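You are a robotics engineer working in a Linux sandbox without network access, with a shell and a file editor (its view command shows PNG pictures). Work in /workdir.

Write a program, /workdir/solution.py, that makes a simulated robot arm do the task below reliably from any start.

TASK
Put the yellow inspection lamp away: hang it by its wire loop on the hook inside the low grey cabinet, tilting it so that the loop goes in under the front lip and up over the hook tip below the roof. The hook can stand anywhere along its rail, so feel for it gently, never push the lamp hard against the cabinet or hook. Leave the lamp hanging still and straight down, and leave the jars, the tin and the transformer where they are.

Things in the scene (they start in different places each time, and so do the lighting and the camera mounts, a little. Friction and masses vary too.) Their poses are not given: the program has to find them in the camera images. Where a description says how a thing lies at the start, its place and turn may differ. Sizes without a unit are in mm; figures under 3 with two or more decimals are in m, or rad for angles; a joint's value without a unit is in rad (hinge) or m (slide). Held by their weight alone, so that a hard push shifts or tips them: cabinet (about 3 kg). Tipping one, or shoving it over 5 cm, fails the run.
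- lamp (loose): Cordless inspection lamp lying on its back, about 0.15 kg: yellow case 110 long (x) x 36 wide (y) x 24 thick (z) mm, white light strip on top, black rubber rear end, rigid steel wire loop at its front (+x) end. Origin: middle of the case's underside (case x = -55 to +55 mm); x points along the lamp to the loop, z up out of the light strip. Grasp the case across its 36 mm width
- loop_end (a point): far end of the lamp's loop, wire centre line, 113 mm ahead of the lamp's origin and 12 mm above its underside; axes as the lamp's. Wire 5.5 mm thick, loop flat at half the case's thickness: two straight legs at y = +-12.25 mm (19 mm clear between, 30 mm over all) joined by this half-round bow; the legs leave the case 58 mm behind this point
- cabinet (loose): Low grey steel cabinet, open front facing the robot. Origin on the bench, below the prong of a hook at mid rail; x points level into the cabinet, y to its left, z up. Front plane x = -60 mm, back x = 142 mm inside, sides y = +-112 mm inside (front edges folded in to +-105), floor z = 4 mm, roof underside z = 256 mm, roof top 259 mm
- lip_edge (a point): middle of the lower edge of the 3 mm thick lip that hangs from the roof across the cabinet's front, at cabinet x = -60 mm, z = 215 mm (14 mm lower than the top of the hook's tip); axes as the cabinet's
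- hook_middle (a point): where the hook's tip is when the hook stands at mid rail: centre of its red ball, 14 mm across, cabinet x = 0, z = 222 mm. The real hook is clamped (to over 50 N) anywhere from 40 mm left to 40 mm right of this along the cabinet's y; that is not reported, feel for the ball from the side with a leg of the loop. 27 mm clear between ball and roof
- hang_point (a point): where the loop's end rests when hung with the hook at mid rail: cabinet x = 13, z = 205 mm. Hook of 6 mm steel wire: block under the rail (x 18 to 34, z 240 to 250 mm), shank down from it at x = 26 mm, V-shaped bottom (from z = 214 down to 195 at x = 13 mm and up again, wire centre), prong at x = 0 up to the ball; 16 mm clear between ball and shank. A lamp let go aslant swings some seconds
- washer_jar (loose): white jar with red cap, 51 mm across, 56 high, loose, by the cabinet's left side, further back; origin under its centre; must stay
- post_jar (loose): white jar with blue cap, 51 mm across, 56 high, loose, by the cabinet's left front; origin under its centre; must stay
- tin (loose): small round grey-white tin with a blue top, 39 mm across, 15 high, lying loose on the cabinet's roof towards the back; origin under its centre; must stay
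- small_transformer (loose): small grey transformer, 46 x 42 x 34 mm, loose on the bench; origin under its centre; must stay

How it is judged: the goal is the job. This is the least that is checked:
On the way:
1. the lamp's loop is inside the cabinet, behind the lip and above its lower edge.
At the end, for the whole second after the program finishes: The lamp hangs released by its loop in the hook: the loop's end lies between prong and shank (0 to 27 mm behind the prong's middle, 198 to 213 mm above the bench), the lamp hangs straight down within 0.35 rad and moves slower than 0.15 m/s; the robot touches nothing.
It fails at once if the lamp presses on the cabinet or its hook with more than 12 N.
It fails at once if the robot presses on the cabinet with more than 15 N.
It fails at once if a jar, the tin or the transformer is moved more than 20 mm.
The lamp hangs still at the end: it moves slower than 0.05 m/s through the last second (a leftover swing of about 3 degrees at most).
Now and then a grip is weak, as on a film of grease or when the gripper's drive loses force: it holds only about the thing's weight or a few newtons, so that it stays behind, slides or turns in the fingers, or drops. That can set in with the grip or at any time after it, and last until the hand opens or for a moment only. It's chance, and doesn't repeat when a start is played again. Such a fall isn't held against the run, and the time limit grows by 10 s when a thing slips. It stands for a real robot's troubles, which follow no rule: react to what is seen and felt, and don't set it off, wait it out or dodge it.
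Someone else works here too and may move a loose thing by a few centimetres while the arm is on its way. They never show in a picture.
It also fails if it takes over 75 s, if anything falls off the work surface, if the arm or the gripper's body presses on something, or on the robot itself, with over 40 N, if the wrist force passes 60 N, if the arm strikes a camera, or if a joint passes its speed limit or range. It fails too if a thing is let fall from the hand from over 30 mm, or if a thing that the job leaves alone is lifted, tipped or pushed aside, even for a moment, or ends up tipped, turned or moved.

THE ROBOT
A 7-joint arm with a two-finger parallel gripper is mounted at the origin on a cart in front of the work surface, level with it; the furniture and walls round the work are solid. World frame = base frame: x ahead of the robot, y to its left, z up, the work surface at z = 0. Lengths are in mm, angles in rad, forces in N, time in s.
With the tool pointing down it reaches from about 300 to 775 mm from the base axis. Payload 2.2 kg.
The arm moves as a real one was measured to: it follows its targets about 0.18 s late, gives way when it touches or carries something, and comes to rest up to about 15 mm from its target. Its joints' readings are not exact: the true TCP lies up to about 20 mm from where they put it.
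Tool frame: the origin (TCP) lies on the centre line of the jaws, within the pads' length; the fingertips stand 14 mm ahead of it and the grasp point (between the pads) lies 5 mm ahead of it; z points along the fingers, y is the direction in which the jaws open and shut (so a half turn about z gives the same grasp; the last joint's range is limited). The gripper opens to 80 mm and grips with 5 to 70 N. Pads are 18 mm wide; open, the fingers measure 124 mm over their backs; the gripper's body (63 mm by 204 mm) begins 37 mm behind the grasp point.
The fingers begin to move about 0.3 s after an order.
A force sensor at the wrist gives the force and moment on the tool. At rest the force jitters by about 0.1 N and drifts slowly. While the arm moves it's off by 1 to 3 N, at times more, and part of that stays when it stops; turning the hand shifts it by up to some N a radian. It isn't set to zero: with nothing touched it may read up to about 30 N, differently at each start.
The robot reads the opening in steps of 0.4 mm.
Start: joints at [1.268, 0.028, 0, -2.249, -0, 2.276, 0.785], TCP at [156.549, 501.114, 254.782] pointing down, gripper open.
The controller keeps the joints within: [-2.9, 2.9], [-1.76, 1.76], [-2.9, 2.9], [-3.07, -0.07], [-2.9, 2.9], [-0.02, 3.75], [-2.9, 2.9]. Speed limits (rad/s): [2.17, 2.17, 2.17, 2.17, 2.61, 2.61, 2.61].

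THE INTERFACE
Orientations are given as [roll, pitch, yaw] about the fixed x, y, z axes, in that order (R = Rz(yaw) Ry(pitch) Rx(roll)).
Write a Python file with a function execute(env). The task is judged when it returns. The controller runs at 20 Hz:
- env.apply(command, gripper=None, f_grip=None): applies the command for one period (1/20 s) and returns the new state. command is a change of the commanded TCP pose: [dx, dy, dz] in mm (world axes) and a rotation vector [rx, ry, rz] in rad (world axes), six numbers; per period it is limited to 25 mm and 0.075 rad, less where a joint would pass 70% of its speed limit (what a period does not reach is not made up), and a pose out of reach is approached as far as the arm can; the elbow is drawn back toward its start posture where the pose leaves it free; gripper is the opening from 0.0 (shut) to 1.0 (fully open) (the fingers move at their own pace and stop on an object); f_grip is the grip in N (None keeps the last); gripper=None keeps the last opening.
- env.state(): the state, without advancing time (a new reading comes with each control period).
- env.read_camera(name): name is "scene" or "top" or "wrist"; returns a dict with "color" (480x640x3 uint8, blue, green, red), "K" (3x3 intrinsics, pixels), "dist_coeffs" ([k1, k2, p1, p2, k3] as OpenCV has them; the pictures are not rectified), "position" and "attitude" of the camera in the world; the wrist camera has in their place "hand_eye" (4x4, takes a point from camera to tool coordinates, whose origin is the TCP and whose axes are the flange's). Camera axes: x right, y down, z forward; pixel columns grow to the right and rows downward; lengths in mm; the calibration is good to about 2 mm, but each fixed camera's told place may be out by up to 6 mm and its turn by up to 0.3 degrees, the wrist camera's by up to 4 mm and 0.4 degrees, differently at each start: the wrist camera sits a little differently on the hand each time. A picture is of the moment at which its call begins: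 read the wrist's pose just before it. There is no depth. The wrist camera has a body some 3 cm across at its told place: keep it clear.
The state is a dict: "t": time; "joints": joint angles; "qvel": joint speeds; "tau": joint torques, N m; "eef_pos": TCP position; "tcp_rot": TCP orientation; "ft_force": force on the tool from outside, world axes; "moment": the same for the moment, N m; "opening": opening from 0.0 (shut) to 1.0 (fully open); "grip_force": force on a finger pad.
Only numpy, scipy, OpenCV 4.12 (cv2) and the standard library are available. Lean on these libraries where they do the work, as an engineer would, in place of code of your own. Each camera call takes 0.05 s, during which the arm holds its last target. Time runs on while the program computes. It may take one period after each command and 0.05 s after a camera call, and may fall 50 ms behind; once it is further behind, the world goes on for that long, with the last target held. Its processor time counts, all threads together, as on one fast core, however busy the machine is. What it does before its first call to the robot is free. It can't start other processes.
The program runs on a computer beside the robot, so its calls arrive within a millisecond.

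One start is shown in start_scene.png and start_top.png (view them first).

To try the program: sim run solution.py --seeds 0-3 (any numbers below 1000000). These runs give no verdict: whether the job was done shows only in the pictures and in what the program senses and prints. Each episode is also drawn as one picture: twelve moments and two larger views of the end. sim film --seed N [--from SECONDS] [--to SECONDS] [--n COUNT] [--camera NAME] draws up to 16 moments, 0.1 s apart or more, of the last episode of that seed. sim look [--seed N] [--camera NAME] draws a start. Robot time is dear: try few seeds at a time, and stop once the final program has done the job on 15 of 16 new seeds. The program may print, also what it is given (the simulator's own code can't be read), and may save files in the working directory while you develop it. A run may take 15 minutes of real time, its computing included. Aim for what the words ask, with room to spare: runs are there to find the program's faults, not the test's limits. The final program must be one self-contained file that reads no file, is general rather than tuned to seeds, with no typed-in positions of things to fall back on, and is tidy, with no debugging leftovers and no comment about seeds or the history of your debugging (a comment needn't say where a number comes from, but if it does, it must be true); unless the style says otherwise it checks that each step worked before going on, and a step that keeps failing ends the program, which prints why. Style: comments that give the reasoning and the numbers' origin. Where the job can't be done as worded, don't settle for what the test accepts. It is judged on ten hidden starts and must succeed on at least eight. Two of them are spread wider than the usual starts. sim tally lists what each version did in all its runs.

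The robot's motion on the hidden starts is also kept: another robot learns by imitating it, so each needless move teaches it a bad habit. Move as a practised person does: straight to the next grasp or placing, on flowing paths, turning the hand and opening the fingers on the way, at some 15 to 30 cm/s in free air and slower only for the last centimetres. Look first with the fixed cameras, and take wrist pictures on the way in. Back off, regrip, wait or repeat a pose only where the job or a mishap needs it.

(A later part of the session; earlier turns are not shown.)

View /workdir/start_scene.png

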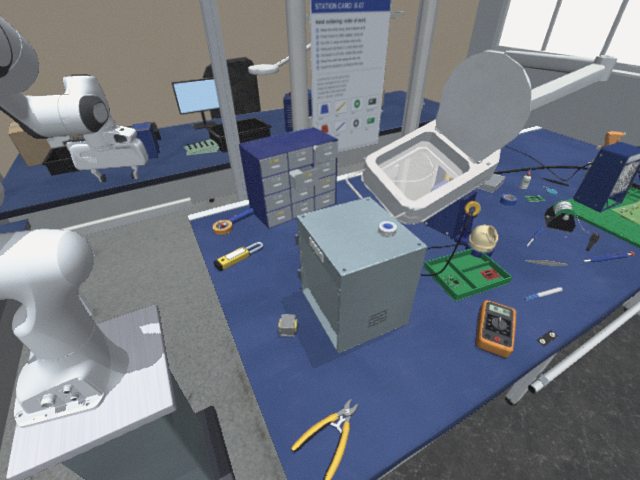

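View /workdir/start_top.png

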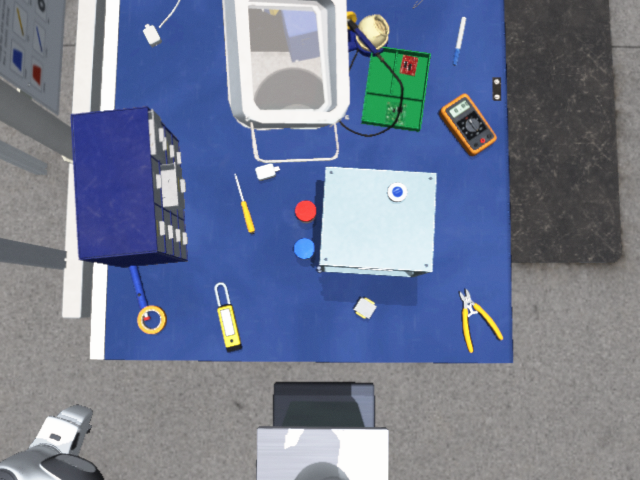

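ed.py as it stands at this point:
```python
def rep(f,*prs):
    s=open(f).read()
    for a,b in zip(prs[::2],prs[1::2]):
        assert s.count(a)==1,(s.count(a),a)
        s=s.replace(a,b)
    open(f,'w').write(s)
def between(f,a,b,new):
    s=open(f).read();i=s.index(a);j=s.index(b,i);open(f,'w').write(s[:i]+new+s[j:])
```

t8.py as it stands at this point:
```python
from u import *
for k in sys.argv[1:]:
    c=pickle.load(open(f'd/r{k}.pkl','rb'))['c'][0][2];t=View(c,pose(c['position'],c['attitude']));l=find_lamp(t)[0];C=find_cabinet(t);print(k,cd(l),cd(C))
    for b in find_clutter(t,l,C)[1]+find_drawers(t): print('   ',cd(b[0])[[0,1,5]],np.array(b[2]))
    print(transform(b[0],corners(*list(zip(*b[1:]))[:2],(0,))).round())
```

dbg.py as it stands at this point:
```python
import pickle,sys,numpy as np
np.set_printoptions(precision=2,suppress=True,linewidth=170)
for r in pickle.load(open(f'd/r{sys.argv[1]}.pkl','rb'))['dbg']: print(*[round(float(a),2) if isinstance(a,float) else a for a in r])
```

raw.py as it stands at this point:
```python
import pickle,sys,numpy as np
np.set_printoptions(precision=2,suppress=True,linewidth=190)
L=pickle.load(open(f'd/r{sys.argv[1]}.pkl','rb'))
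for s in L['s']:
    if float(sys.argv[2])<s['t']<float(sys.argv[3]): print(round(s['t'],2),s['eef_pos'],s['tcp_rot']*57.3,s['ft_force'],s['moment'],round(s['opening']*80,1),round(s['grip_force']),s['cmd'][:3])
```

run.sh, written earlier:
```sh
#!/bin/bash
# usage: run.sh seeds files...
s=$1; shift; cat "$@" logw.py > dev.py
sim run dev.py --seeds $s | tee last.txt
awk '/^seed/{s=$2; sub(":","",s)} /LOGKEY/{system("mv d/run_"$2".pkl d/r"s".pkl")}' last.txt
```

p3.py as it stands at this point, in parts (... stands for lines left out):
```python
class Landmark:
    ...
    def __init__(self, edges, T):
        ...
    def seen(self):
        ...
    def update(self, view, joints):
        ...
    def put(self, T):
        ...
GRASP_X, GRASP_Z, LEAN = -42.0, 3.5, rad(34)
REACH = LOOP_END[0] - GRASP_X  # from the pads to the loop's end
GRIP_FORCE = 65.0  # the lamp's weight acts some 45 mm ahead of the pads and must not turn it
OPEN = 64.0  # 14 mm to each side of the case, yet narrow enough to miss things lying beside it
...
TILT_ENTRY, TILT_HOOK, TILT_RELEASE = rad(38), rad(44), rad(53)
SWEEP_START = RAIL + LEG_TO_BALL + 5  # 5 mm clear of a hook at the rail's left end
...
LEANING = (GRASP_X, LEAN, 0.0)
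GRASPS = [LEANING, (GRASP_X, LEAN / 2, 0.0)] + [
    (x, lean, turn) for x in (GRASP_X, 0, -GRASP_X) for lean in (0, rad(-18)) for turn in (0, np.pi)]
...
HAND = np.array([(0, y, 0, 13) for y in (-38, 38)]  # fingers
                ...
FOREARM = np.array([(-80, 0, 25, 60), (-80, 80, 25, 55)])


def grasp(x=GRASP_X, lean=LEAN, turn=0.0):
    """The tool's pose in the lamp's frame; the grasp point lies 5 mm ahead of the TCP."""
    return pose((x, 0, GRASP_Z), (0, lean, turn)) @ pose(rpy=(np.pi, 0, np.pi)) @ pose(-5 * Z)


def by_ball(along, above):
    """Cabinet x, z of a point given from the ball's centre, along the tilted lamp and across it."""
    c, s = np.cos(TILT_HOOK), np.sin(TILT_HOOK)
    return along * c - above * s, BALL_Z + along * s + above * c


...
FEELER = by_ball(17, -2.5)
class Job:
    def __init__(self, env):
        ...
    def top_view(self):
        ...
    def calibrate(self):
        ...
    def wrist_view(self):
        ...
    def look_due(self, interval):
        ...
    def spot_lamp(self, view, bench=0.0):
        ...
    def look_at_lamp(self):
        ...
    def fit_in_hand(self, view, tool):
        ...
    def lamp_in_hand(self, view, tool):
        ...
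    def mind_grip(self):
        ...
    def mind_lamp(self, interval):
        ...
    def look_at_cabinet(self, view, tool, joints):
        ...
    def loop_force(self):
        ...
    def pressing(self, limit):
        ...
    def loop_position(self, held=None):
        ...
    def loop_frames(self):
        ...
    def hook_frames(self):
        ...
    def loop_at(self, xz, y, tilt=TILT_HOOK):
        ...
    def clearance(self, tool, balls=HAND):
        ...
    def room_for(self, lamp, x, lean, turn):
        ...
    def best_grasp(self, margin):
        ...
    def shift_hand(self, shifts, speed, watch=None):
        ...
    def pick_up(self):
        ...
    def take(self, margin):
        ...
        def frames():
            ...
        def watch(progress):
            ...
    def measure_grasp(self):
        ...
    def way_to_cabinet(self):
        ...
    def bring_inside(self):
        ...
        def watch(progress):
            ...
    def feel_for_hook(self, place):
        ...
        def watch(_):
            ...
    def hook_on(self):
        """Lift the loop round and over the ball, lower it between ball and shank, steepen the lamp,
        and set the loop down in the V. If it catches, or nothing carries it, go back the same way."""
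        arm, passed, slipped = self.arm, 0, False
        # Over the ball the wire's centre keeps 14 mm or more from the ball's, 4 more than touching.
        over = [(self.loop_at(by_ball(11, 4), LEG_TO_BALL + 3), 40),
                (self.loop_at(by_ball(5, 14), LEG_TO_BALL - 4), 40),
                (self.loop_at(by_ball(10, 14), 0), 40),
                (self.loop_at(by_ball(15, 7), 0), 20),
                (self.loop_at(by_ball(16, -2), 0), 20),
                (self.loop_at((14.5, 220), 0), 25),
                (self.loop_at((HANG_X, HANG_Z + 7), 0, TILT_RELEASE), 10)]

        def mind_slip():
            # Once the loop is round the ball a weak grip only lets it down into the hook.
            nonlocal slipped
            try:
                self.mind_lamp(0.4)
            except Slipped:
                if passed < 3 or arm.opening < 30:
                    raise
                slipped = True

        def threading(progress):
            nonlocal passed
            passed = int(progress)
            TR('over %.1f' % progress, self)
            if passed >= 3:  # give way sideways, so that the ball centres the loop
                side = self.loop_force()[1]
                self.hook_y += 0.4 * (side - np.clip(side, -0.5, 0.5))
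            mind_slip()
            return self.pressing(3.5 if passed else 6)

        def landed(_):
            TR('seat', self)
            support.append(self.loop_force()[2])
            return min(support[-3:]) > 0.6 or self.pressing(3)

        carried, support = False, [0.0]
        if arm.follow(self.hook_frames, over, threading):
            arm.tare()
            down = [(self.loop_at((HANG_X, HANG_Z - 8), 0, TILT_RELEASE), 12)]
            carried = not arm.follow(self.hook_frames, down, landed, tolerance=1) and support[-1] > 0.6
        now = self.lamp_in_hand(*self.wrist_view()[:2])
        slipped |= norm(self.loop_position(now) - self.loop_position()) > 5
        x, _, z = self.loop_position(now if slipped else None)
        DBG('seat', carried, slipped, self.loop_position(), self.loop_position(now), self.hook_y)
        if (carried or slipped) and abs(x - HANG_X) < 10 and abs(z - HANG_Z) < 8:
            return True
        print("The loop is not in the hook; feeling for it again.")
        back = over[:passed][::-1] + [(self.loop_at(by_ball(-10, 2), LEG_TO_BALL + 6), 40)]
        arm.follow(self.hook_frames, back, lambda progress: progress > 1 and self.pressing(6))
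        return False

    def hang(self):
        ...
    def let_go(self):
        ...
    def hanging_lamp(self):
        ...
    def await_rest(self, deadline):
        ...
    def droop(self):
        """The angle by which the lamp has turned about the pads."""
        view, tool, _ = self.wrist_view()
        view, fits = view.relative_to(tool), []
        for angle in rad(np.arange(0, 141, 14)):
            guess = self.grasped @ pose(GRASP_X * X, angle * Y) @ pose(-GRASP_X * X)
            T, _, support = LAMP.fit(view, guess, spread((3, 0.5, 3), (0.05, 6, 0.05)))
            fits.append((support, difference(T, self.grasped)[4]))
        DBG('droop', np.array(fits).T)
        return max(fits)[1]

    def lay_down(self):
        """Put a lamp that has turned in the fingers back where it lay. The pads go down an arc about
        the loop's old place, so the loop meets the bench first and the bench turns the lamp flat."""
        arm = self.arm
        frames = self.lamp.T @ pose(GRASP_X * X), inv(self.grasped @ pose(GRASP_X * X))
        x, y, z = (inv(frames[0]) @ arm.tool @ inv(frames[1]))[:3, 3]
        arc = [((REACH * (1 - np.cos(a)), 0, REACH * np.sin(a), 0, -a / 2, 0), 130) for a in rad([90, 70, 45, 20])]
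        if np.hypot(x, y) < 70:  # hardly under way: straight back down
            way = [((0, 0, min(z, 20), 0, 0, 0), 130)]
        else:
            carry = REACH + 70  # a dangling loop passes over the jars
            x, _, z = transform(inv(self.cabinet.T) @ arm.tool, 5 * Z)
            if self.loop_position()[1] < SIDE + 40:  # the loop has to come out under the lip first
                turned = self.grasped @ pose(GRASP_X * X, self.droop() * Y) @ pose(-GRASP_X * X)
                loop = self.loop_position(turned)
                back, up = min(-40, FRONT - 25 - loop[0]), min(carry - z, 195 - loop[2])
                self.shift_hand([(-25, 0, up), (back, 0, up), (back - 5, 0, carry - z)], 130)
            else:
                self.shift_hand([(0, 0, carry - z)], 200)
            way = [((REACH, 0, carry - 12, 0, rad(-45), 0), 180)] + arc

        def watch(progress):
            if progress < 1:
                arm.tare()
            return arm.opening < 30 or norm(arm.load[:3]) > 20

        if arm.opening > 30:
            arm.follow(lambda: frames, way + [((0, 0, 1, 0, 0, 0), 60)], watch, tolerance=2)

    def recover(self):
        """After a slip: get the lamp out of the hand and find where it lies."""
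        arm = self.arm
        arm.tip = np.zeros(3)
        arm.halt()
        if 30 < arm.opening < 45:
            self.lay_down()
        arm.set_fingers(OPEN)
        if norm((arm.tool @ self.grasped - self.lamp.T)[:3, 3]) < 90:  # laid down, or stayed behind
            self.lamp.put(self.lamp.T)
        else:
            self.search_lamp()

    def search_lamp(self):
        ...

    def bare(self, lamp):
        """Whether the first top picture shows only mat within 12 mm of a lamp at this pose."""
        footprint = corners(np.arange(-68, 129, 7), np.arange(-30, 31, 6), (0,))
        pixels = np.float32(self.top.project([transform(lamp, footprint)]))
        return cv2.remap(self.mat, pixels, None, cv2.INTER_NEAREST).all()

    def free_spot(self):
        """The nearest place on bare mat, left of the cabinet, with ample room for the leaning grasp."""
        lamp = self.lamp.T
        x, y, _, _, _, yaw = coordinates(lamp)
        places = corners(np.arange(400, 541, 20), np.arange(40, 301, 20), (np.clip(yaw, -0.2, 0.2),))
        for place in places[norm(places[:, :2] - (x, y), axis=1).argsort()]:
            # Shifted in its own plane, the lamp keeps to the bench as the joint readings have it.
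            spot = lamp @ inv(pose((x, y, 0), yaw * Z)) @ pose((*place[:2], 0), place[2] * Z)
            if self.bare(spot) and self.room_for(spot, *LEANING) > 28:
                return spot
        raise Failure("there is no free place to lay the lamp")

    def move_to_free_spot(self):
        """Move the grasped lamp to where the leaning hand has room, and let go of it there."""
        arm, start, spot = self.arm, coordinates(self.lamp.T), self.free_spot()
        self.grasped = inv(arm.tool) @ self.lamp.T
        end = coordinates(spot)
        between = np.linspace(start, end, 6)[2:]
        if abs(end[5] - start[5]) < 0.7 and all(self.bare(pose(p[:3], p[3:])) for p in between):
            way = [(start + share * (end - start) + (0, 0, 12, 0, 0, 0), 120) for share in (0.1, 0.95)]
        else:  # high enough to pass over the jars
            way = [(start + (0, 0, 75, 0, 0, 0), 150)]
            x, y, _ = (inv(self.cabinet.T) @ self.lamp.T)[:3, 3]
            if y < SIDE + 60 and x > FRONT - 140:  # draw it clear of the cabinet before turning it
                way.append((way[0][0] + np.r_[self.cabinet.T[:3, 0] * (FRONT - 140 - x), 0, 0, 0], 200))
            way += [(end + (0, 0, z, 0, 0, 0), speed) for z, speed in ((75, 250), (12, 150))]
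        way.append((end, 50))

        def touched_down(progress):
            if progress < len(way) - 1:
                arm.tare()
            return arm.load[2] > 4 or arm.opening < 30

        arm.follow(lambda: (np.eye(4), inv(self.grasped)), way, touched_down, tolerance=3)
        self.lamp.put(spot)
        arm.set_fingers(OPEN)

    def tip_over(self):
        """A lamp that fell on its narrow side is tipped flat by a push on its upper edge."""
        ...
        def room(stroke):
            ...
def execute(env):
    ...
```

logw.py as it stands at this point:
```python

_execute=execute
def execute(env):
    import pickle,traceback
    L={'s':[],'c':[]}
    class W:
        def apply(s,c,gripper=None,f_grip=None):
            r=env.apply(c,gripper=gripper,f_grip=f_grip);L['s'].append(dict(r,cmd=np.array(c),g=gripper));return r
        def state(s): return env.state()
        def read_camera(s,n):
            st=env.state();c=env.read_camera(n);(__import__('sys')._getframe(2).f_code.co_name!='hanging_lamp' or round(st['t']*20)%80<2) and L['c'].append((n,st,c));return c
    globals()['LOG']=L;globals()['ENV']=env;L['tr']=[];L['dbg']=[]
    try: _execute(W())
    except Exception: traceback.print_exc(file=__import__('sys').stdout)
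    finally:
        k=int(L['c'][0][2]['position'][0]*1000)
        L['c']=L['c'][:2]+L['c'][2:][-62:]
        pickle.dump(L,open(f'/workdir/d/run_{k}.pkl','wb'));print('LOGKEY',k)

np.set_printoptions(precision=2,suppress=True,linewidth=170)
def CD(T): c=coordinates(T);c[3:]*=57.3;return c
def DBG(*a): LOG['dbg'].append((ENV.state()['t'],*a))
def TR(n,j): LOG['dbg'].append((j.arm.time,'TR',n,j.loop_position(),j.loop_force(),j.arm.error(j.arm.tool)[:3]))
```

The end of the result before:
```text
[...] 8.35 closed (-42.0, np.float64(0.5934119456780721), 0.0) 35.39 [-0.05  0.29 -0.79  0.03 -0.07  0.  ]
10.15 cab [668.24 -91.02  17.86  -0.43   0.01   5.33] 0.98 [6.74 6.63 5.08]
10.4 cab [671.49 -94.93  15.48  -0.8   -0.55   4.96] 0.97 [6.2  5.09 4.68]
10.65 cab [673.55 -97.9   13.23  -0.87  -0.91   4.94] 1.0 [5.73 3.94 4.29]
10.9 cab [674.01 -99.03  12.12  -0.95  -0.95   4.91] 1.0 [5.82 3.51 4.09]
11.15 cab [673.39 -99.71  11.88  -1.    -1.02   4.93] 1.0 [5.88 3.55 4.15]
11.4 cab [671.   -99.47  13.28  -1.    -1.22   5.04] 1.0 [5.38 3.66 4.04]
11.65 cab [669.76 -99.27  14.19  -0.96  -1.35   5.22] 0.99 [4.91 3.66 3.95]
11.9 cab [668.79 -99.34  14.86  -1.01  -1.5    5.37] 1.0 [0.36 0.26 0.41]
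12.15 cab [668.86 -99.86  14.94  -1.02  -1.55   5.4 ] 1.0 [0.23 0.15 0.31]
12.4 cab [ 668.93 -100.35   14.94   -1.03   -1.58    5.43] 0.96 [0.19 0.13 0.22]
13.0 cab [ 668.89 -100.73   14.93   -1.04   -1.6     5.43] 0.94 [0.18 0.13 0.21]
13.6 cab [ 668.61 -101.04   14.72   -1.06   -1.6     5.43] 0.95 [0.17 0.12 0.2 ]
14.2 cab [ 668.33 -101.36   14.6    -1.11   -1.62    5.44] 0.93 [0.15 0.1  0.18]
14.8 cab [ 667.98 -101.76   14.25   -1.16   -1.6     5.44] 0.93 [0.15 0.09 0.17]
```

```bash
cd /workdir; python3 - <<'E'
from ed import *
rep('p3.py',"by_ball(11, 4), LEG_TO_BALL + 3), 40)","by_ball(12, 5), LEG_TO_BALL + 4), 35)","by_ball(5, 14), LEG_TO_BALL - 4), 40)","by_ball(7, 14), LEG_TO_BALL + 1), 30)","HANG_Z + 7), 0","HANG_Z + 9), 0")
E
./run.sh 8,11,12 p1.py p2.py p3.py; python3 summ.py 8 11 12
```

```text
seed 8: ran (31.25 s)
  peaks (forces smoothed over 0.04 s; joint_speed as a share of its limit): {'wrist_N': 2.37, 'joint_speed': 0.6}; upsets: ['lamp was moved 16 mm at 2.1 s']
  printed:
    The lamp hangs still on the hook.
    LOGKEY 462808
seed 11: ran (34.0 s, 0.05 s of it while the program computed)
  peaks (forces smoothed over 0.04 s; joint_speed as a share of its limit): {'wrist_N': 2.31, 'joint_speed': 0.68}
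  printed:
    The lamp hangs still on the hook.
    LOGKEY 464854
seed 12: ran (36.78 s, 0.12 s of it while the program computed)
  peaks (forces smoothed over 0.04 s; joint_speed as a share of its limit): {'wrist_N': 3.91, 'joint_speed': 0.66}
  printed:
    The lamp hangs still on the hook.
    LOGKEY 468526
seed 8 drawn, picture: /workdir/pics/film_24_8.png
seed 11 drawn, picture: /workdir/pics/film_24_11.png
seed 12 drawn, picture: /workdir/pics/film_24_12.png
3 run
== 8
  rooms 0.1 [70.3]
  grasp 4.7 [-0.4 -0.   0.6 -0.  -0.3 -0. ] [-0.   0.2 -1.4  0.  -0.3 -0. ] pads [ 0.4 -1.7 -1.4] 0.96 lamp sup [0.9, 0.22, 0.87, 0.98, 0.89, 1.0, 1.0, 1.0]
  cab [ 564.9 -286.4   13.3   -1.    -1.2    2.2] err at lip [ 5.1  1.  -3. ] z at lip 196.2 sup min [0.83, 0.83, 0.83] held max 0.9
  in t 4.8-9.6 F [0.6 0.7 0.6]  feel t 9.6-10.4 F [0.1 1.6 0.1] pre 0.04 xz [ 13.5 229.1] [ 15.3 232.5]  over t 10.6-14.3 F [0.3 1.7 0.3] late [0.3 0.4 0.3] ball 13.7 max [ 17.1 244.4]  seat t 14.3-15.6 F [0.6 0.4 1.1]
  hook [33.8] seat True False [ 12.6  34.5 206.2] [ 13.2  34.6 205.7] 33.8 end (array([-4.8, 28.3], dtype=float32), array([2.9, 0.9], dtype=float32))
  q [-1.92, -0.31, -0.49, -2.91, -0.45, 2.14, -2.86] [1.27, 0.62, 1.3, -2.03, 0.46, 3.1, 0.79]
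== 11
  rooms 0.1 [58.8]
  grasp 6.1 [-0.9 -0.   2.3 -0.   0.   0. ] [-1.   0.4  2.8  0.   0.  -0. ] pads [-1.9  0.8  0.4] 0.89 lamp sup [1.0, 0.98, 0.91, 0.95, 0.89, 1.0, 1.0, 1.0]
  cab [ 527.  -147.5   11.7    0.3   -1.7  -12.8] err at lip [-0.5  4.2  0.3] z at lip 200.4 sup min [0.75, 0.9, 0.91] held max 0.6
  in t 6.2-10.7 F [0.6 0.6 0.5]  feel t 10.8-14.4 F [0.1 1.5 0.1] pre 0.09 xz [ 13.  229.8] [ 16.  232.1]  over t 14.6-18.4 F [0.2 1.2 0.4] late [0.2 0.1 0.4] ball 13.1 max [ 14.9 243.3]  seat t 18.4-19.6 F [0.6 0.2 1.1]
  hook [-28.4] seat True False [ 13.2 -29.5 205.7] [ 13.3 -29.5 205.7] -28.4 end (array([  4.7, -27.6], dtype=float32), array([3.1, 0.4], dtype=float32))
  q [-1.35, -0.3, -0.85, -2.96, -0.32, 2.21, -2.85] [1.27, 0.56, 1.07, -2.24, 0.45, 3.32, 0.79]
== 12
  rooms 0.1 [-1.4 -1.2 -4.5 -4.5 -0.9 -1.  -3.5 -3.5 -5.  -1.  17.3]
  rooms 7.7 [29.8]
  grasp 10.9 [-0.4 -0.  -0.2 -0.   0.1 -0. ] [-0.4  0.3 -1.2  0.   0.1 -0. ] pads [ 2.7 -0.4 -2.5] 0.96 lamp sup [0.97, 0.99, 0.99, 0.98, 0.97, 0.96, 0.9, 0.99, 0.98, 1.0, 1.0, 1.0, 1.0]
  cab [ 543.2 -176.1   12.8   -0.5   -1.6  -10.2] err at lip [ 1.8  2.6 -0.3] z at lip 201.6 sup min [0.91, 0.91, 0.91] held max 0.6
  in t 10.9-15.1 F [0.8 0.7 0.6]  feel t 15.1-18.0 F [0.1 1.2 0.2] pre 0.12 xz [ 13.3 229.4] [ 14.8 232.4]  over t 18.1-21.9 F [0.3 0.9 0.4] late [0.3 0.2 0.4] ball 13.1 max [ 16.5 243.3]  seat t 21.9-23.1 F [0.6 0.3 1.1]
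  hook [-11.2] seat True False [ 13.6 -11.5 206.2] [ 13.8 -11.4 206. ] -11.2 end (array([  5.3, -11.8], dtype=float32), array([3.1, 0.2], dtype=float32))
  q [-1.12, -0.3, -0.6, -2.95, -0.17, 2.12, -2.86] [1.27, 0.58, 0.79, -2.12, 0.36, 3.27, 0.79]
```

View /workdir/pics/film_24_12.png

```bash
cd /workdir; python3 t8.py 12; python3 dbg.py 11 | grep -E "lamp|closed|grasp"; python3 raw.py 11 4.0 6.3 | cut -c1-200; python3 dbg.py 12 | grep -E "lamp|closed|grasp";
```

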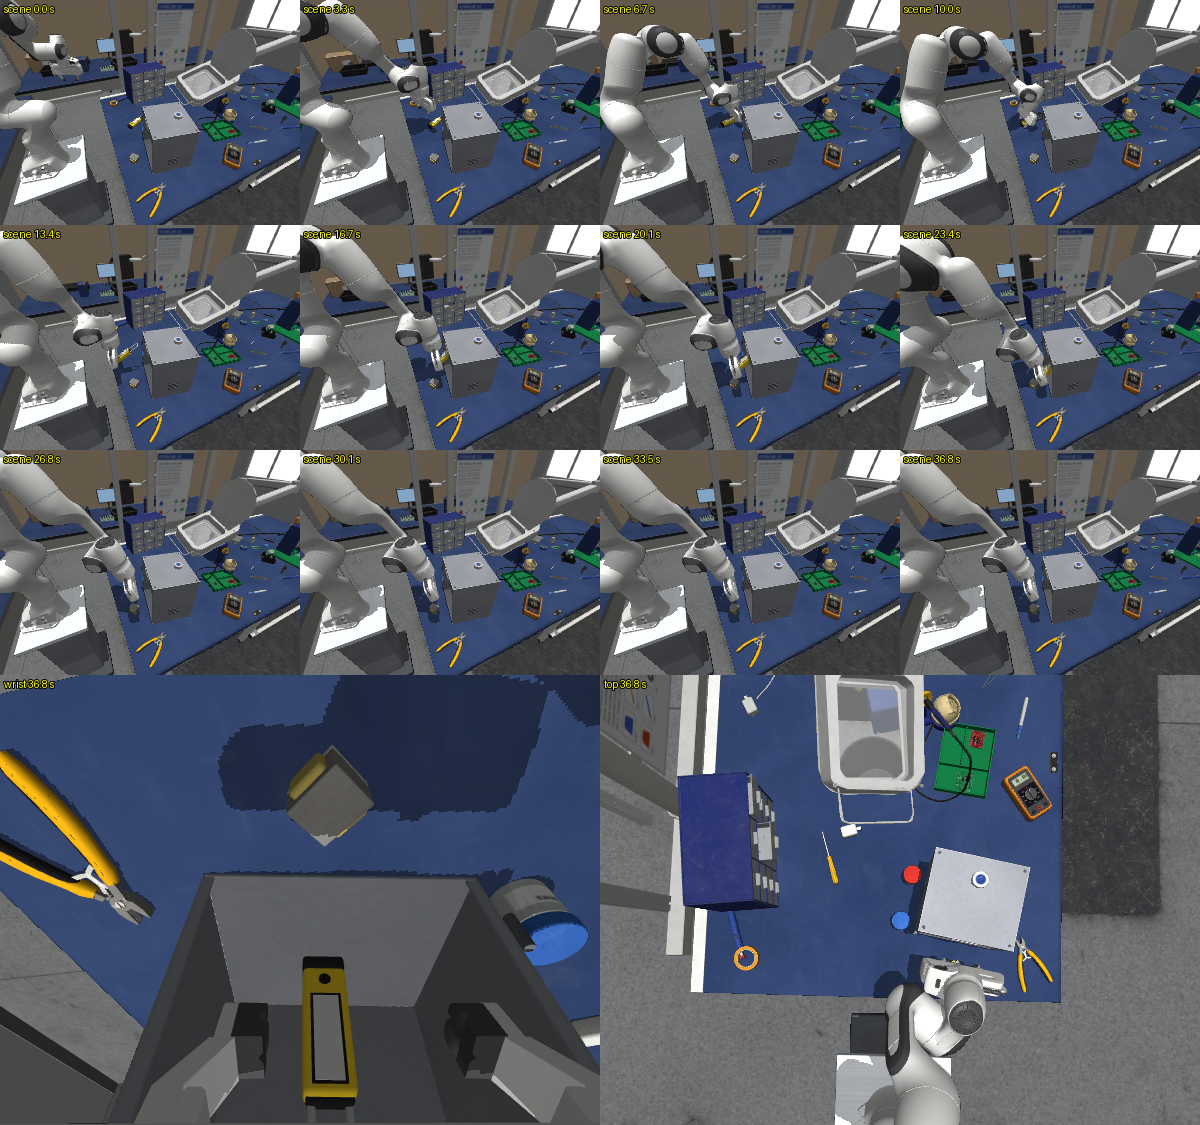

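```text
12 [494.43 119.58  12.     0.     0.    28.33] [ 531.67 -166.39    0.      0.      0.    -11.  ]
    [ 397.14 -155.06   34.92] [25.5 25.5 34. ]
    [ 442.   -350.58   72.92] [25.5 25.5 34. ]
    [528.92  -2.09   1.4 ] [25.5 25.5 56. ]
    [653.19 -32.1    1.37] [27.09 27.09 56.  ]
    [777.69 147.34  20.08] [25.68 25.68 34.  ]
    [1055.26  773.87    4.5 ] [28.31 28.31 56.  ]
    [1130.6   443.09   28.38] [28.45 28.45 34.  ]
    [701.61 435.62   6.04] [152.    81.37 278.  ]
    [701.61 435.62   6.04] [121.6   93.37 278.  ]
    [701.61 435.62   6.04] [ 50.67 136.37 278.  ]
[[666. 295.   0.]
 [637. 566.   0.]
 [766. 305.   0.]
 [738. 577.   0.]]
3.1 lamp [412.34 209.57  21.51   0.23  -0.76  55.53] 1.0 [0.45 0.27 0.87]
3.35 lamp [412.02 209.2   20.52   0.33  -0.99  55.62] 0.98 [0.33 0.32 0.75]
3.6 lamp [411.07 208.02  21.22   0.02  -0.75  55.46] 0.91 [0.23 0.35 0.65]
3.85 lamp [409.77 208.31  19.95   0.06  -0.82  55.35] 0.95 [0.2  0.38 0.63]
4.1 lamp [409.56 208.35  19.78   0.06  -0.95  55.32] 0.89 [0.21 0.37 0.58]
4.35 lamp [409.94 207.99  18.78  -0.04  -1.09  55.32] 1.0 [0.17 0.34 0.79]
4.6 lamp [410.33 208.45  18.63  -0.18  -1.29  55.31] 1.0 [0.11 0.23 0.73]
4.85 lamp [410.58 208.33  18.9   -0.19  -1.3   55.31] 1.0 [0.11 0.2  0.67]
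6.05 closed (-42.0, np.float64(0.5934119456780721), 0.0) 35.39 [ 0.01 -0.45  0.79 -0.09  0.05 -0.  ]
6.1 grasp [-0.93 -0.    2.31 -0.    0.02  0.  ] [-0.99  0.42  2.78  0.    0.03 -0.  ] [-0.93  0.47  1.07  0.    0.91 -0.  ]
4.05 [376.41 170.15 141.82] [ 179.5    -3.29 -124.31] [-3.8   3.78 -1.79] [ 0.08 -0.14 -0.06] 64.2 0 [  0.7    0.54 -10.74]
4.15 [376.07 169.83 132.52] [ 179.28   -8.04 -124.3 ] [-4.31  2.42 -3.38] [ 0.1  -0.16 -0.04] 64.2 0 [  0.83   0.7  -12.08]
4.2 [377.07 170.22 126.81] [ 179.39  -10.35 -124.25] [-4.09  3.85 -3.55] [ 0.2  -0.29 -0.04] 64.2 0 [ 0.55  0.33 -4.49]
4.25 [377.84 170.64 120.31] [ 179.49  -12.79 -124.13] [-3.45  4.88 -3.84] [ 0.23 -0.28 -0.04] 64.2 0 [ 0.5   0.29 -4.08]
4.3 [378.89 171.26 113.35] [ 179.65  -15.09 -123.96] [-3.18  4.11 -5.47] [ 0.29 -0.32 -0.03] 64.2 0 [ 0.51  0.3  -4.24]
4.4 [381.2  172.74  99.33] [-179.96  -18.86 -123.52] [-2.2   4.87 -3.4 ] [ 0.4  -0.38 -0.03] 64.2 0 [ 0.62  0.2  -6.59]
4.45 [382.25 173.12  92.98] [-179.76  -20.28 -123.36] [-2.88  4.76 -2.98] [ 0.44 -0.42 -0.03] 64.2 0 [ 0.46  0.14 -5.48]
4.5 [382.88 173.21  87.16] [-179.68  -21.58 -123.21] [-3.28  3.55 -3.15] [ 0.45 -0.42 -0.04] 64.2 0 [ 0.37  0.16 -5.65]
4.55 [383.42 173.02  81.76] [-179.68  -22.79 -123.11] [-3.85  4.32 -3.47] [ 0.47 -0.42 -0.03] 64.2 0 [ 0.34  0.21 -5.25]
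4.65 [384.77 172.45  71.8 ] [-179.8   -24.86 -123.  ] [-2.86  4.15 -3.84] [ 0.52 -0.43 -0.03] 64.2 0 [ 0.47  0.64 -7.17]
4.7 [385.59 172.08  67.38] [-179.84  -25.66 -122.98] [-2.89  3.99 -3.71] [ 0.51 -0.47 -0.01] 64.2 0 [ 0.2   0.48 -4.39]
4.75 [386.3  171.89  63.24] [-179.91  -26.4  -122.98] [-2.77  4.76 -4.04] [ 0.51 -0.47 -0.02] 64.2 0 [ 0.09  0.51 -4.18]
4.8 [386.89 171.8   59.14] [-179.97  -27.11 -123.02] [-2.95  4.45 -2.97] [ 0.53 -0.48 -0.02] 64.2 0 [ 0.03  0.47 -3.85]
4.9 [387.78 172.24  51.16] [ 180.    -28.43 -123.2 ] [-3.35  4.62 -3.78] [ 0.58 -0.5  -0.04] 64.2 0 [ 0.02  0.61 -5.13]
4.95 [388.18 172.52  47.56] [ 180.01  -28.95 -123.28] [-1.73  3.33 -4.  ] [ 0.57 -0.52 -0.02] 64.2 0 [-0.01  0.34 -2.83]
5.0 [388.32 172.92  44.17] [ 180.01  -29.47 -123.41] [-2.65  2.35 -3.29] [ 0.57 -0.53 -0.02] 64.2 0 [-0.08  0.33 -2.48]
5.05 [388.39 173.45  40.93] [ 180.    -29.96 -123.55] [-3.22  3.12 -3.11] [ 0.58 -0.53 -0.02] 64.2 0 [-0.03  0.26 -1.99]
5.1 [388.34 174.05  37.82] [ 179.98  -30.41 -123.7 ] [-3.7   4.11 -2.87] [ 0.6  -0.54 -0.02] 64.2 0 [-0.03  0.15 -1.49]
5.15 [388.28 174.74  34.93] [ 179.96  -30.8  -123.86] [-3.    4.65 -2.85] [ 0.61 -0.54 -0.03] 64.2 0 [ 0.02  0.04 -0.93]
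5.2 [388.22 175.36  32.33] [ 179.93  -31.14 -124.02] [-2.54  4.37 -3.67] [ 0.62 -0.55 -0.03] 64.2 0 [ 0.07 -0.28 -0.03]
5.25 [388.22 175.93  30.11] [ 179.89  -31.41 -124.19] [-2.72  3.88 -3.16] [ 0.62 -0.56 -0.03] 64.2 0 [ 0.08 -0.33  0.19]
5.3 [388.18 176.36  28.34] [ 179.84  -31.63 -124.36] [-3.04  3.98 -3.54] [ 0.62 -0.57 -0.03] 64.2 0 [ 0.01 -0.38  0.41]
5.35 [388.17 176.72  27.08] [ 179.78  -31.8  -124.53] [-2.98  4.33 -3.51] [ 0.62 -0.58 -0.03] 64.2 0 [ 0.04 -0.32  0.47]
5.4 [388.18 177.04  26.31] [ 179.69  -31.9  -124.68] [-2.67  4.12 -3.14] [ 0.62 -0.57 -0.02] 64.2 0 [ 0.01 -0.31  0.31]
5.45 [388.33 177.25  26.05] [ 179.64  -31.95 -124.77] [-2.8   3.95 -3.29] [ 0.63 -0.58 -0.04] 64.2 0 [-0.03 -0.33  0.16]
5.5 [388.67 177.17  25.96] [ 179.65  -32.01 -124.81] [-2.6   3.93 -3.3 ] [ 0.61 -0.57 -0.02] 64.2 0 [-0.2  -0.24 -0.19]
5.55 [389.06 176.95  25.86] [ 179.73  -32.09 -124.8 ] [-2.6   4.18 -3.08] [ 0.61 -0.57 -0.02] 64.2 0 [-0.44  0.08 -0.19]
5.6 [389.34 176.68  25.68] [ 179.82  -32.18 -124.78] [-2.8   3.66 -3.1 ] [ 0.6  -0.59 -0.01] 64.2 0 [-0.49  0.21 -0.02]
5.65 [389.37 176.51  25.39] [ 179.9   -32.26 -124.79] [-2.55  4.13 -3.31] [ 0.6  -0.58 -0.02] 64.2 0 [-0.34  0.2   0.17]
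5.7 [389.19 176.46  24.97] [ 179.94  -32.33 -124.8 ] [-2.83  3.31 -3.34] [ 0.61 -0.57 -0.02] 61.9 0 [-0.05  0.06  0.35]
5.75 [388.88 176.53  24.53] [ 179.95  -32.39 -124.82] [-2.76  3.47 -3.18] [ 0.62 -0.57 -0.02] 57.9 0 [ 0.18 -0.11  0.53]
5.8 [388.67 176.64  24.14] [ 179.96  -32.44 -124.83] [-2.69  3.46 -3.26] [ 0.62 -0.56 -0.03] 53.1 0 [ 0.31 -0.23  0.55]
5.85 [388.64 176.71  23.81] [ 179.98  -32.49 -124.83] [-2.68  3.42 -3.23] [ 0.63 -0.56 -0.04] 48.3 0 [ 0.11 -0.24  0.49]
5.9 [388.77 176.68  23.59] [-180.01  -32.54 -124.81] [-2.5   3.66 -3.09] [ 0.63 -0.56 -0.03] 43.5 0 [-0.12 -0.16  0.43]
5.95 [389.   176.54  23.41] [-179.95  -32.59 -124.81] [-2.35  3.61 -3.2 ] [ 0.63 -0.57 -0.03] 38.3 0 [-0.31 -0.01  0.33]
6.0 [389.23 176.39  23.36] [-179.91  -32.64 -124.81] [-2.37  4.08 -3.56] [ 0.71 -0.66 -0.  ] 35.4 65 [-0.41  0.13  0.33]
6.05 [389.32 176.37  23.35] [-179.89  -32.68 -124.82] [-2.93  3.71 -2.49] [ 0.53 -0.52 -0.02] 35.4 65 [-0.37  0.12  0.22]
6.15 [389.31 176.42  23.33] [-179.88  -32.69 -124.84] [-2.88  3.98 -3.06] [ 0.63 -0.58 -0.03] 35.4 65 [-0.69 -0.06  2.51]
6.2 [389.35 176.45  23.4 ] [-179.88  -32.67 -124.86] [-3.06  3.84 -3.61] [ 0.66 -0.59 -0.03] 35.4 65 [-0.58  0.04  3.02]
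6.25 [389.41 176.47  23.63] [-179.88  -32.67 -124.85] [-2.72  3.82 -5.05] [ 0.72 -0.65 -0.02] 35.4 65 [-0.93  0.18  4.39]
3.25 lamp [505.38 115.01  21.39   0.24  -1.17  29.41] 0.97 [0.58 0.21 0.88]
3.5 lamp [504.8  114.38  21.75   0.    -1.06  29.37] 0.99 [0.33 0.21 0.59]
3.75 lamp [504.83 113.73  21.57  -0.42  -1.    29.42] 0.99 [0.24 0.19 0.52]
4.0 lamp [505.13 113.42  21.23  -0.72  -1.    29.43] 0.98 [0.17 0.15 0.42]
4.25 lamp [505.18 113.16  20.98  -0.97  -0.99  29.48] 0.97 [0.08 0.09 0.28]
4.5 lamp [504.92 112.9   20.95  -1.02  -0.94  29.57] 0.96 [0.08 0.07 0.22]
4.75 lamp [504.71 112.82  20.93  -1.08  -0.92  29.63] 0.9 [0.08 0.07 0.17]
5.85 closed (42.0, 0, 0) 35.39 [-1.65 -0.57  3.83  0.    0.43  0.02]
8.6 lamp [464.69 140.17  20.75  -0.78  -1.25  11.45] 0.99 [0.14 0.09 0.38]
8.85 lamp [464.76 141.2   21.05  -0.83  -1.35  11.41] 0.98 [0.3  0.13 0.53]
9.1 lamp [464.71 141.41  20.6   -0.89  -1.46  11.42] 1.0 [0.34 0.16 0.68]
9.35 lamp [464.61 140.48  19.98  -0.95  -1.56  11.42] 1.0 [0.27 0.16 0.77]
9.6 lamp [464.2  139.79  19.97  -0.97  -1.56  11.46] 1.0 [0.17 0.16 0.69]
9.85 lamp [464.02 139.47  19.65  -0.96  -1.51  11.49] 1.0 [0.13 0.16 0.62]
10.85 closed (-42.0, np.float64(0.5934119456780721), 0.0) 35.39 [-0.33 -0.36  0.29 -0.05 -0.05  0.02]
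10.9 grasp [-0.42 -0.   -0.17 -0.    0.08 -0.  ] [-0.38  0.33 -1.25  0.    0.08 -0.  ] [-0.23  0.75 -3.34  0.    1.14 -0.01]
```

```bash
cd /workdir; cat > slip.py <<'E'

_ex0=execute
def execute(env):
    import json
    cfg=json.load(open('/workdir/slip.json'));S={'t0':None,'done':False,'c':None}
    def fake(r):
        if S['t0'] is not None and not S['done'] and S['c'][2]!='weak': r=dict(r,grip_force=65.)
        return r
    class W:
        def state(s): return fake(env.state())
        def read_camera(s,n):
            c=env.read_camera(n)
            if S['c'] is None: S['c']=cfg[str(int(c['position'][0]*1000))]
            return c
        def apply(s,c,gripper=None,f_grip=None):
            ph,dl,mode=S['c'];t=env.state()['t']
            if S['t0'] is None:
                T=[r[0] for r in LOG['dbg'] if r[1]=='TR' and r[2].startswith(ph)]
                if T and t>T[0]+dl:
                    S['t0']=t;print('EMULATED',mode,t)
                    if mode=='drop': gripper=.55
                    else: f_grip=5
            elif not S['done']:
                if gripper: S['done']=True
                elif mode=='drop' and t>S['t0']+.5: gripper=0;S['done']=True
                elif mode=='moment' and t>S['t0']+.5: f_grip=65;S['done']=t>S['t0']+1.2
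            return fake(env.apply(c,gripper=gripper,f_grip=f_grip))
    _ex0(W())
E
sed -i "s/__import__('sys')._getframe(2).f_code.co_name!='hanging_lamp'/'hanging_lamp' not in [__import__('sys')._getframe(2).f_code.co_name,__import__('sys')._getframe(3).f_code.co_name]/" logw.py
echo '{"462808":["in",1.2,"grease"],"464854":["feel",0.8,"weak"]}' > slip.json; ./run.sh 8,11 p1.py p2.py p3.py slip.py; python3 summ.py 8 11
```

```text
seed 8: ran (40.5 s)
  peaks (forces smoothed over 0.04 s; joint_speed as a share of its limit): {'wrist_N': 4.72, 'joint_speed': 0.59}; upsets: ['lamp was moved 16 mm at 2.1 s']
  printed:
    EMULATED grease 6.0
    Mishap: the lamp has turned in the fingers; taking it again.
    The lamp hangs still on the hook.
    LOGKEY 462808
seed 11: ran (49.23 s, 0.07 s of it while the program computed)
  peaks (forces smoothed over 0.04 s; joint_speed as a share of its limit): {'wrist_N': 2.77, 'joint_speed': 0.7}
  printed:
    EMULATED weak 11.6
    Mishap: the grip has lost its force; taking it again.
    The lamp hangs still on the hook.
    LOGKEY 464854
seed 8 drawn, picture: /workdir/pics/film_26_8.png
seed 11 drawn, picture: /workdir/pics/film_26_11.png
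2 run
== 8
  rooms 0.1 [70.3]
  rooms 13.1 [51.3]
  grasp 4.7 [-0.4 -0.   0.6 -0.  -0.3 -0. ] [-0.   0.2 -1.4  0.  -0.3 -0. ] pads [ 0.4 -1.7 -1.4] 0.96 lamp sup [0.9, 0.22, 0.87, 0.98, 0.89, 1.0, 1.0, 1.0, 1.0]
  grasp 14.2 [ 0.3 -0.  -0.6 -0.  -0.3 -0. ] [ 0.4  0.5 -1.4  0.  -0.3 -0. ] pads [ 0.4 -1.7 -1.4] 0.96 lamp sup [0.9, 0.22, 0.87, 0.98, 0.89, 1.0, 1.0, 1.0, 1.0]
  cab [ 564.9 -286.4   13.4   -1.    -1.2    2.2] err at lip [ 5.5  0.3 -3.2] z at lip 196.7 sup min [0.83, 0.83, 0.83] held max 21.0
  in t 4.8-19.0 F [1.1 0.8 0.5]  feel t 19.1-20.1 F [0.2 1.4 0.3] pre 0.11 xz [ 13.  229.3] [ 15.4 233.2]  over t 20.1-23.9 F [0.2 1.5 0.3] late [0.2 0.3 0.3] ball 13.5 max [ 17.2 244.2]  seat t 23.9-25.1 F [0.5 0.5 0.9]
  hook [31.4] seat True False [ 12.7  32.  206.3] [ 12.7  31.9 206.2] 31.4 end (array([-4.3, 28.3], dtype=float32), array([2.9, 0.3], dtype=float32))
  q [-1.91, -0.3, -0.39, -2.92, -0.37, 2.11, -2.86] [1.27, 0.62, 1.29, -2.03, 0.46, 3.09, 0.79]
== 11
  rooms 0.1 [58.8]
  rooms 20.3 [46.2]
  grasp 6.1 [-0.9 -0.   2.3 -0.   0.   0. ] [-1.   0.4  2.8  0.   0.  -0. ] pads [-1.9  0.8  0.4] 0.89 lamp sup [1.0, 0.98, 0.91, 0.95, 0.89, 1.0, 1.0, 1.0, 1.0]
  grasp 21.2 [-0.1  0.   0.4 -0.  -0.1  0. ] [ 0.   0.5  0.1  0.  -0.1  0. ] pads [-1.9  0.8  0.4] 0.89 lamp sup [1.0, 0.98, 0.91, 0.95, 0.89, 1.0, 1.0, 1.0, 1.0]
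  cab [ 527.2 -147.8   12.2    0.3   -1.8  -12.7] err at lip [-0.7  4.6 -0.2] z at lip 202.0 sup min [0.74, 0.75, 0.87] held max 0.7
  in t 6.2-25.9 F [0.6 0.6 0.5]  feel t 10.8-29.6 F [0.1 1.6 0.2] pre 0.09 xz [ 12.1 230.3] [ 15.5 231.4]  over t 29.8-33.5 F [0.3 1.4 0.4] late [0.3 0.2 0.4] ball 13.0 max [ 15.  243.1]  seat t 33.5-34.8 F [0.6 0.2 1. ]
  hook [-29.1] seat True False [ 13.4 -29.8 205.5] [ 13.8 -29.7 205.2] -29.1 end (array([  4.8, -27.6], dtype=float32), array([3. , 0.6], dtype=float32))
  q [-1.48, -0.68, -0.85, -3.02, -0.4, 2.19, -2.86] [1.27, 0.56, 1.2, -2.23, 0.44, 3.31, 0.79]
```

```bash
cd /workdir; python3 dbg.py 11 | grep -A1 droop; sim film --seed 11 --from 11.5 --to 21 --n 16; sim film --seed 8 --from 6 --to 14 --n 12
```

```text
11.75 droop [[0.96 0.98 0.96 0.74 0.45 0.12 0.22 0.05 0.11 0.1  0.  ]
 [0.05 0.06 0.09 0.14 0.91 1.3  1.33 1.72 2.04 2.03 2.44]]
picture: /workdir/pics/part_0_11.png
picture: /workdir/pics/part_1_8.png
```

View /workdir/pics/part_0_11.png

View /workdir/pics/part_1_8.png

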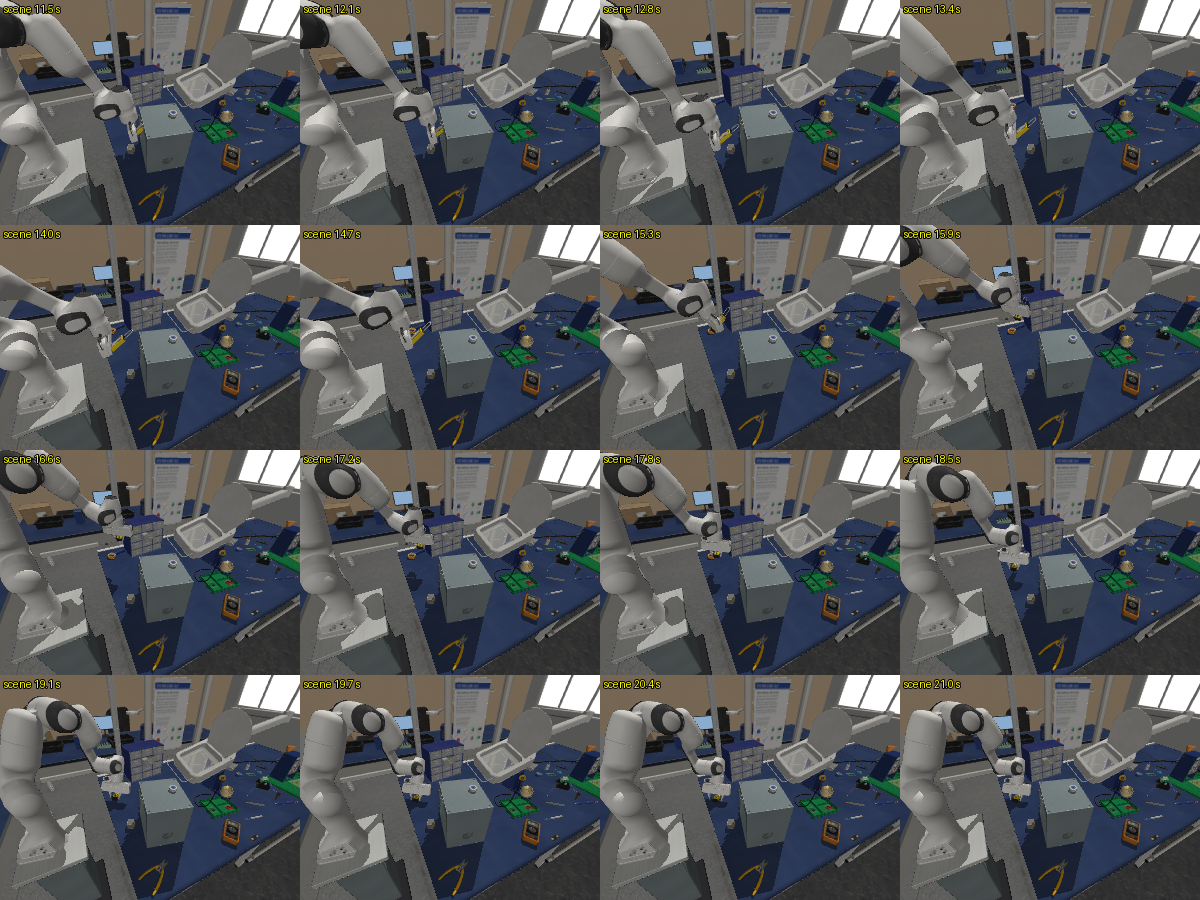

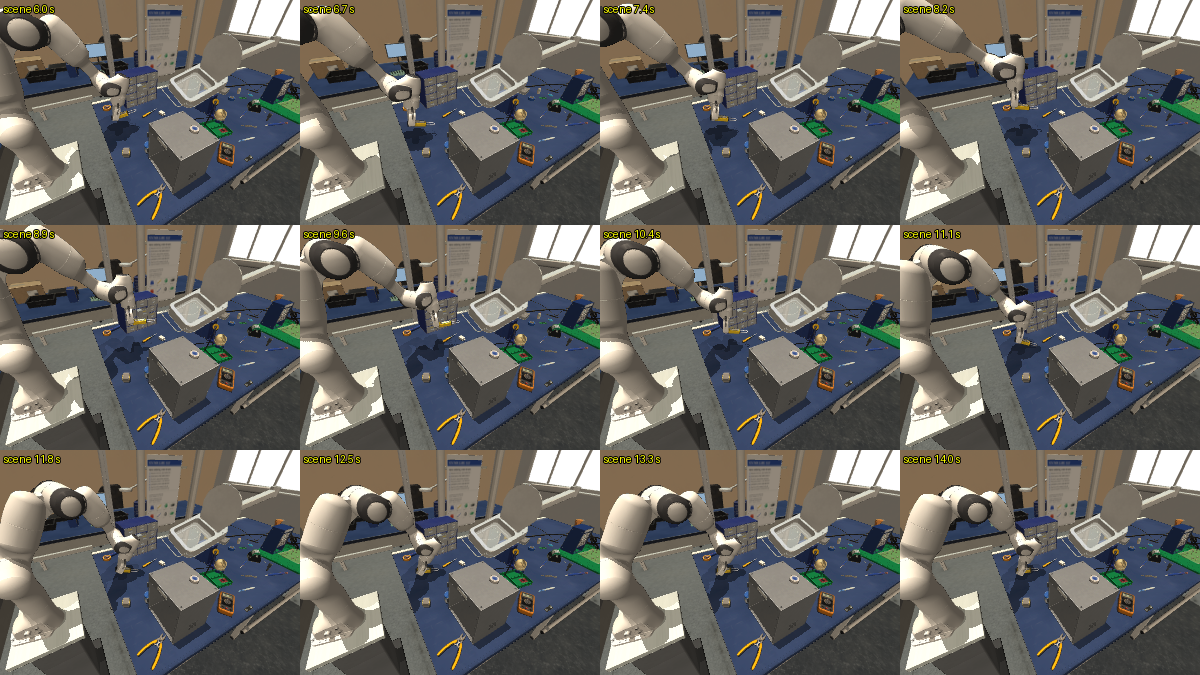

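```bash
cd /workdir; python3 - <<'E'
from ed import *
between('p3.py','    def lay_down(self):','    def recover(self):','''    def lay_down(self):
        """Put a lamp that is turning in the fingers back on the bench. The pads go down an arc about
        the loop's place, so a dangling loop meets the bench first and the bench turns the lamp flat."""
        arm, offset = self.arm, inv(self.grasped @ pose(GRASP_X * X))
        x, y, z = (inv(self.lamp.T @ pose(GRASP_X * X)) @ arm.tool @ inv(offset))[:3, 3]
        if np.hypot(x, y) < 70 and z < 100:  # hardly under way: straight back down
            way = [((0, 0, min(z, 20), 0, 0, 0), 130)]
        else:
            carry = REACH + 70  # a dangling loop passes over the jars
            crest = pose((REACH, 0, carry - 12), rad(-45) * Y)
            self.lamp.T = self.free_spot(arm.tool[:2, 3], pose(GRASP_X * X) @ crest @ offset)
            _, y, z = transform(inv(self.cabinet.T) @ arm.tool, 5 * Z)
            shifts, back = [], 0
            if y < SIDE + 40:  # the loop has to come out under the lip first
                loop = self.loop_position(self.grasped @ about_pads(self.droop()))
                back, up = min(-40, FRONT - 25 - loop[0]), min(carry - z, 195 - loop[2])
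                if loop[0] > FRONT - 10:
                    shifts = [(-25, 0, up), (back + 5, 0, up)]
            # Then up, and sideways until the gripper's body is past the cabinet's corner.
            shifts += [(back, 0, carry - z), (back, max(10, SIDE + 110 - y), carry - z)]
            to_spot = inv(self.lamp.T @ pose(GRASP_X * X))
            way = [(coordinates(to_spot @ pose(self.cabinet.T[:3, :3] @ shift) @ arm.tool @ inv(offset)), 150)
                   for shift in shifts] + [(coordinates(crest), 180)]
            way += [((REACH * (1 - np.cos(a)), 0, REACH * np.sin(a), 0, -a / 2, 0), 130) for a in rad([90, 70, 45, 20])]

        def watch(progress):
            if progress < len(way) - 4:
                arm.tare()
            return arm.opening < 30 or norm(arm.load[:3]) > 20

        arm.tare()
        frames = self.lamp.T @ pose(GRASP_X * X), offset
        arm.follow(lambda: frames, way + [(np.zeros(6), 60)], watch, tolerance=2)

''')
rep('p3.py',"self.grasped @ pose(GRASP_X * X, angle * Y) @ pose(-GRASP_X * X)","self.grasped @ about_pads(angle)",
'def by_ball(','''def about_pads(angle):
    """The lamp's pose, in its own former frame, after turning nose down between the pads."""
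    return pose(GRASP_X * X, angle * Y) @ pose(-GRASP_X * X)


def by_ball(''',
'''    def free_spot(self):
        """The nearest place on bare mat, left of the cabinet, with ample room for the leaning grasp."""''','''    def free_spot(self, near, tool):
        """The place on bare mat nearest to `near` that has ample room for the leaning grasp, and for
        the given tool pose (in the lamp's frame) by which the lamp gets there."""''',
"norm(places[:, :2] - (x, y), axis=1)","norm(places[:, :2] - near, axis=1)",
"*LEANING) > 28:","*LEANING) > 28 and self.clearance(spot @ tool) > 20:",
'''        arm, start, spot = self.arm, coordinates(self.lamp.T), self.free_spot()
        self.grasped = inv(arm.tool) @ self.lamp.T
''','''        arm, start = self.arm, coordinates(self.lamp.T)
        tool = inv(self.lamp.T) @ arm.tool
        spot = self.free_spot(start[:2], tool)
''',"(np.eye(4), inv(self.grasped)), way","(np.eye(4), tool), way")
rep('slip.py',"                    else: f_grip=5","                    elif mode=='loose': gripper=35.85/80;f_grip=5\n                    else: f_grip=5")
E
echo '{"487327":["in",2.3,"drop"],"462808":["in",4.0,"loose"]}' > slip.json; ./run.sh 1,8 p1.py p2.py p3.py slip.py; python3 summ.py 1 8
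```

```text
seed 1: ran (27.85 s, 0.1 s of it while the program computed)
  peaks (forces smoothed over 0.04 s; joint_speed as a share of its limit): {'wrist_N': 3.07, 'joint_speed': 0.61}
  printed:
    EMULATED drop 10.8
    Mishap: the lamp has turned or slid in the fingers; taking it again.
    Stopped: the lamp could not be grasped.
    LOGKEY 487327
seed 8: ran (47.8 s, 0.05 s of it while the program computed)
  peaks (forces smoothed over 0.04 s; joint_speed as a share of its limit): {'wrist_N': 2.42, 'joint_speed': 0.69}; upsets: ['lamp was moved 16 mm at 2.1 s']
  printed:
    EMULATED loose 8.8
    Mishap: the lamp has turned in the fingers; taking it again.
    The lamp hangs still on the hook.
    LOGKEY 462808
seed 1 drawn, picture: /workdir/pics/film_28_1.png
seed 8 drawn, picture: /workdir/pics/film_28_8.png
2 run
== 1
  rooms 0.1 [-7.6 24.1]
  rooms 6.6 [30.3]
  rooms 14.1 [-46.  -37.   38.5]
  rooms 18.6 [29.5]
  rooms 20.2 [-46.  -18.2  43.3]
  rooms 22.6 [-46.  -37.2  38.3]
  rooms 23.9 [-46.  -36.2  39.6]
  rooms 25.2 [-46.  -31.8  44.4]
  halted (20.15, 'take halted', array([0.3, 0. , 0. , 0. , 0. , 0. ]))
  halted (21.7, 'take halted', array([-0.2,  0.6,  1. ,  0. ,  0. , -0. ]))
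  halted (23.95, 'take halted', array([-0.5,  0.8, -0.7,  0. ,  0. ,  0. ]))
  halted (25.2, 'take halted', array([-0.8,  1. , -1.3,  0. ,  0. ,  0. ]))
  halted (26.45, 'take halted', array([-1.3,  0.9, -0.4,  0. , -0. ,  0. ]))
  grasp 8.4 [ 0.1 -0.   0.1 -0.   0.1  0. ] [ 0.5 -0.1 -0.3  0.   0.1 -0. ] pads [-0.2 -2.8 -1.1] 0.9 lamp sup [0.83, 0.89, 0.97, 0.95, 0.94, 0.96, 0.88, 0.98, 1.0, 1.0, 0.57, 0.75, 0.95, 0.94, 0.93, 0.0, 0.0, 0.0, 0.48, 0.89, 0.63, 0.63, 0.85, 0.63, 0.62]
  cab [673.4 -99.7  11.9  -1.   -1.    4.9] err at lip [0.6 0.7 0.2] z at lip 202.2 sup min [0.97, 0.98, 1.0] held max 0.4
  in t 8.4-11.3 F [0.9 0.6 0.7]
  q [-0.11, -0.09, -0.24, -2.78, -0.07, 2.13, -2.62] [1.27, 0.62, 0.11, -2.02, 0.24, 2.91, 0.79]
== 8
  rooms 0.1 [70.3]
  rooms 18.1 [33.8]
  grasp 4.7 [-0.4 -0.   0.6 -0.  -0.3 -0. ] [-0.   0.2 -1.4  0.  -0.3 -0. ] pads [ 0.4 -1.7 -1.4] 0.96 lamp sup [0.9, 0.22, 0.87, 0.98, 0.89, 1.0, 1.0, 1.0, 0.0, 0.05, 0.09, 0.88, 0.99, 1.0, 1.0, 1.0]
  grasp 21.6 [-0.1 -0.  -0.1 -0.   0.1 -0. ] [-0.   0.3 -0.3  0.   0.1  0. ] pads [ 0.4 -1.7 -1.4] 0.96 lamp sup [0.9, 0.22, 0.87, 0.98, 0.89, 1.0, 1.0, 1.0, 0.0, 0.05, 0.09, 0.88, 0.99, 1.0, 1.0, 1.0]
  cab [ 565.  -286.2   13.5   -1.    -1.2    2.2] err at lip [ 5.   0.8 -3.1] z at lip 197.2 sup min [0.83, 0.83, 0.83] held max 14.2
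  in t 4.8-26.1 F [0.6 0.7 0.6]  feel t 26.2-27.2 F [0.2 1.6 0.4] pre 0.08 xz [ 13.5 228.5] [ 14.6 233. ]  over t 27.4-31.1 F [0.3 1.7 0.4] late [0.3 0.3 0.3] ball 13.3 max [ 17.  244.3]  seat t 31.1-32.4 F [0.6 0.6 1.1]
  hook [30.0] seat True False [ 12.5  30.7 205.6] [ 13.   30.7 205.1] 30.0 end (array([-4.3, 28.4], dtype=float32), array([2.9, 0.7], dtype=float32))
  q [-1.89, -0.62, -0.49, -3.0, -0.45, 2.05, -2.88] [1.27, 0.62, 1.26, -2.01, 0.46, 3.1, 0.79]
```

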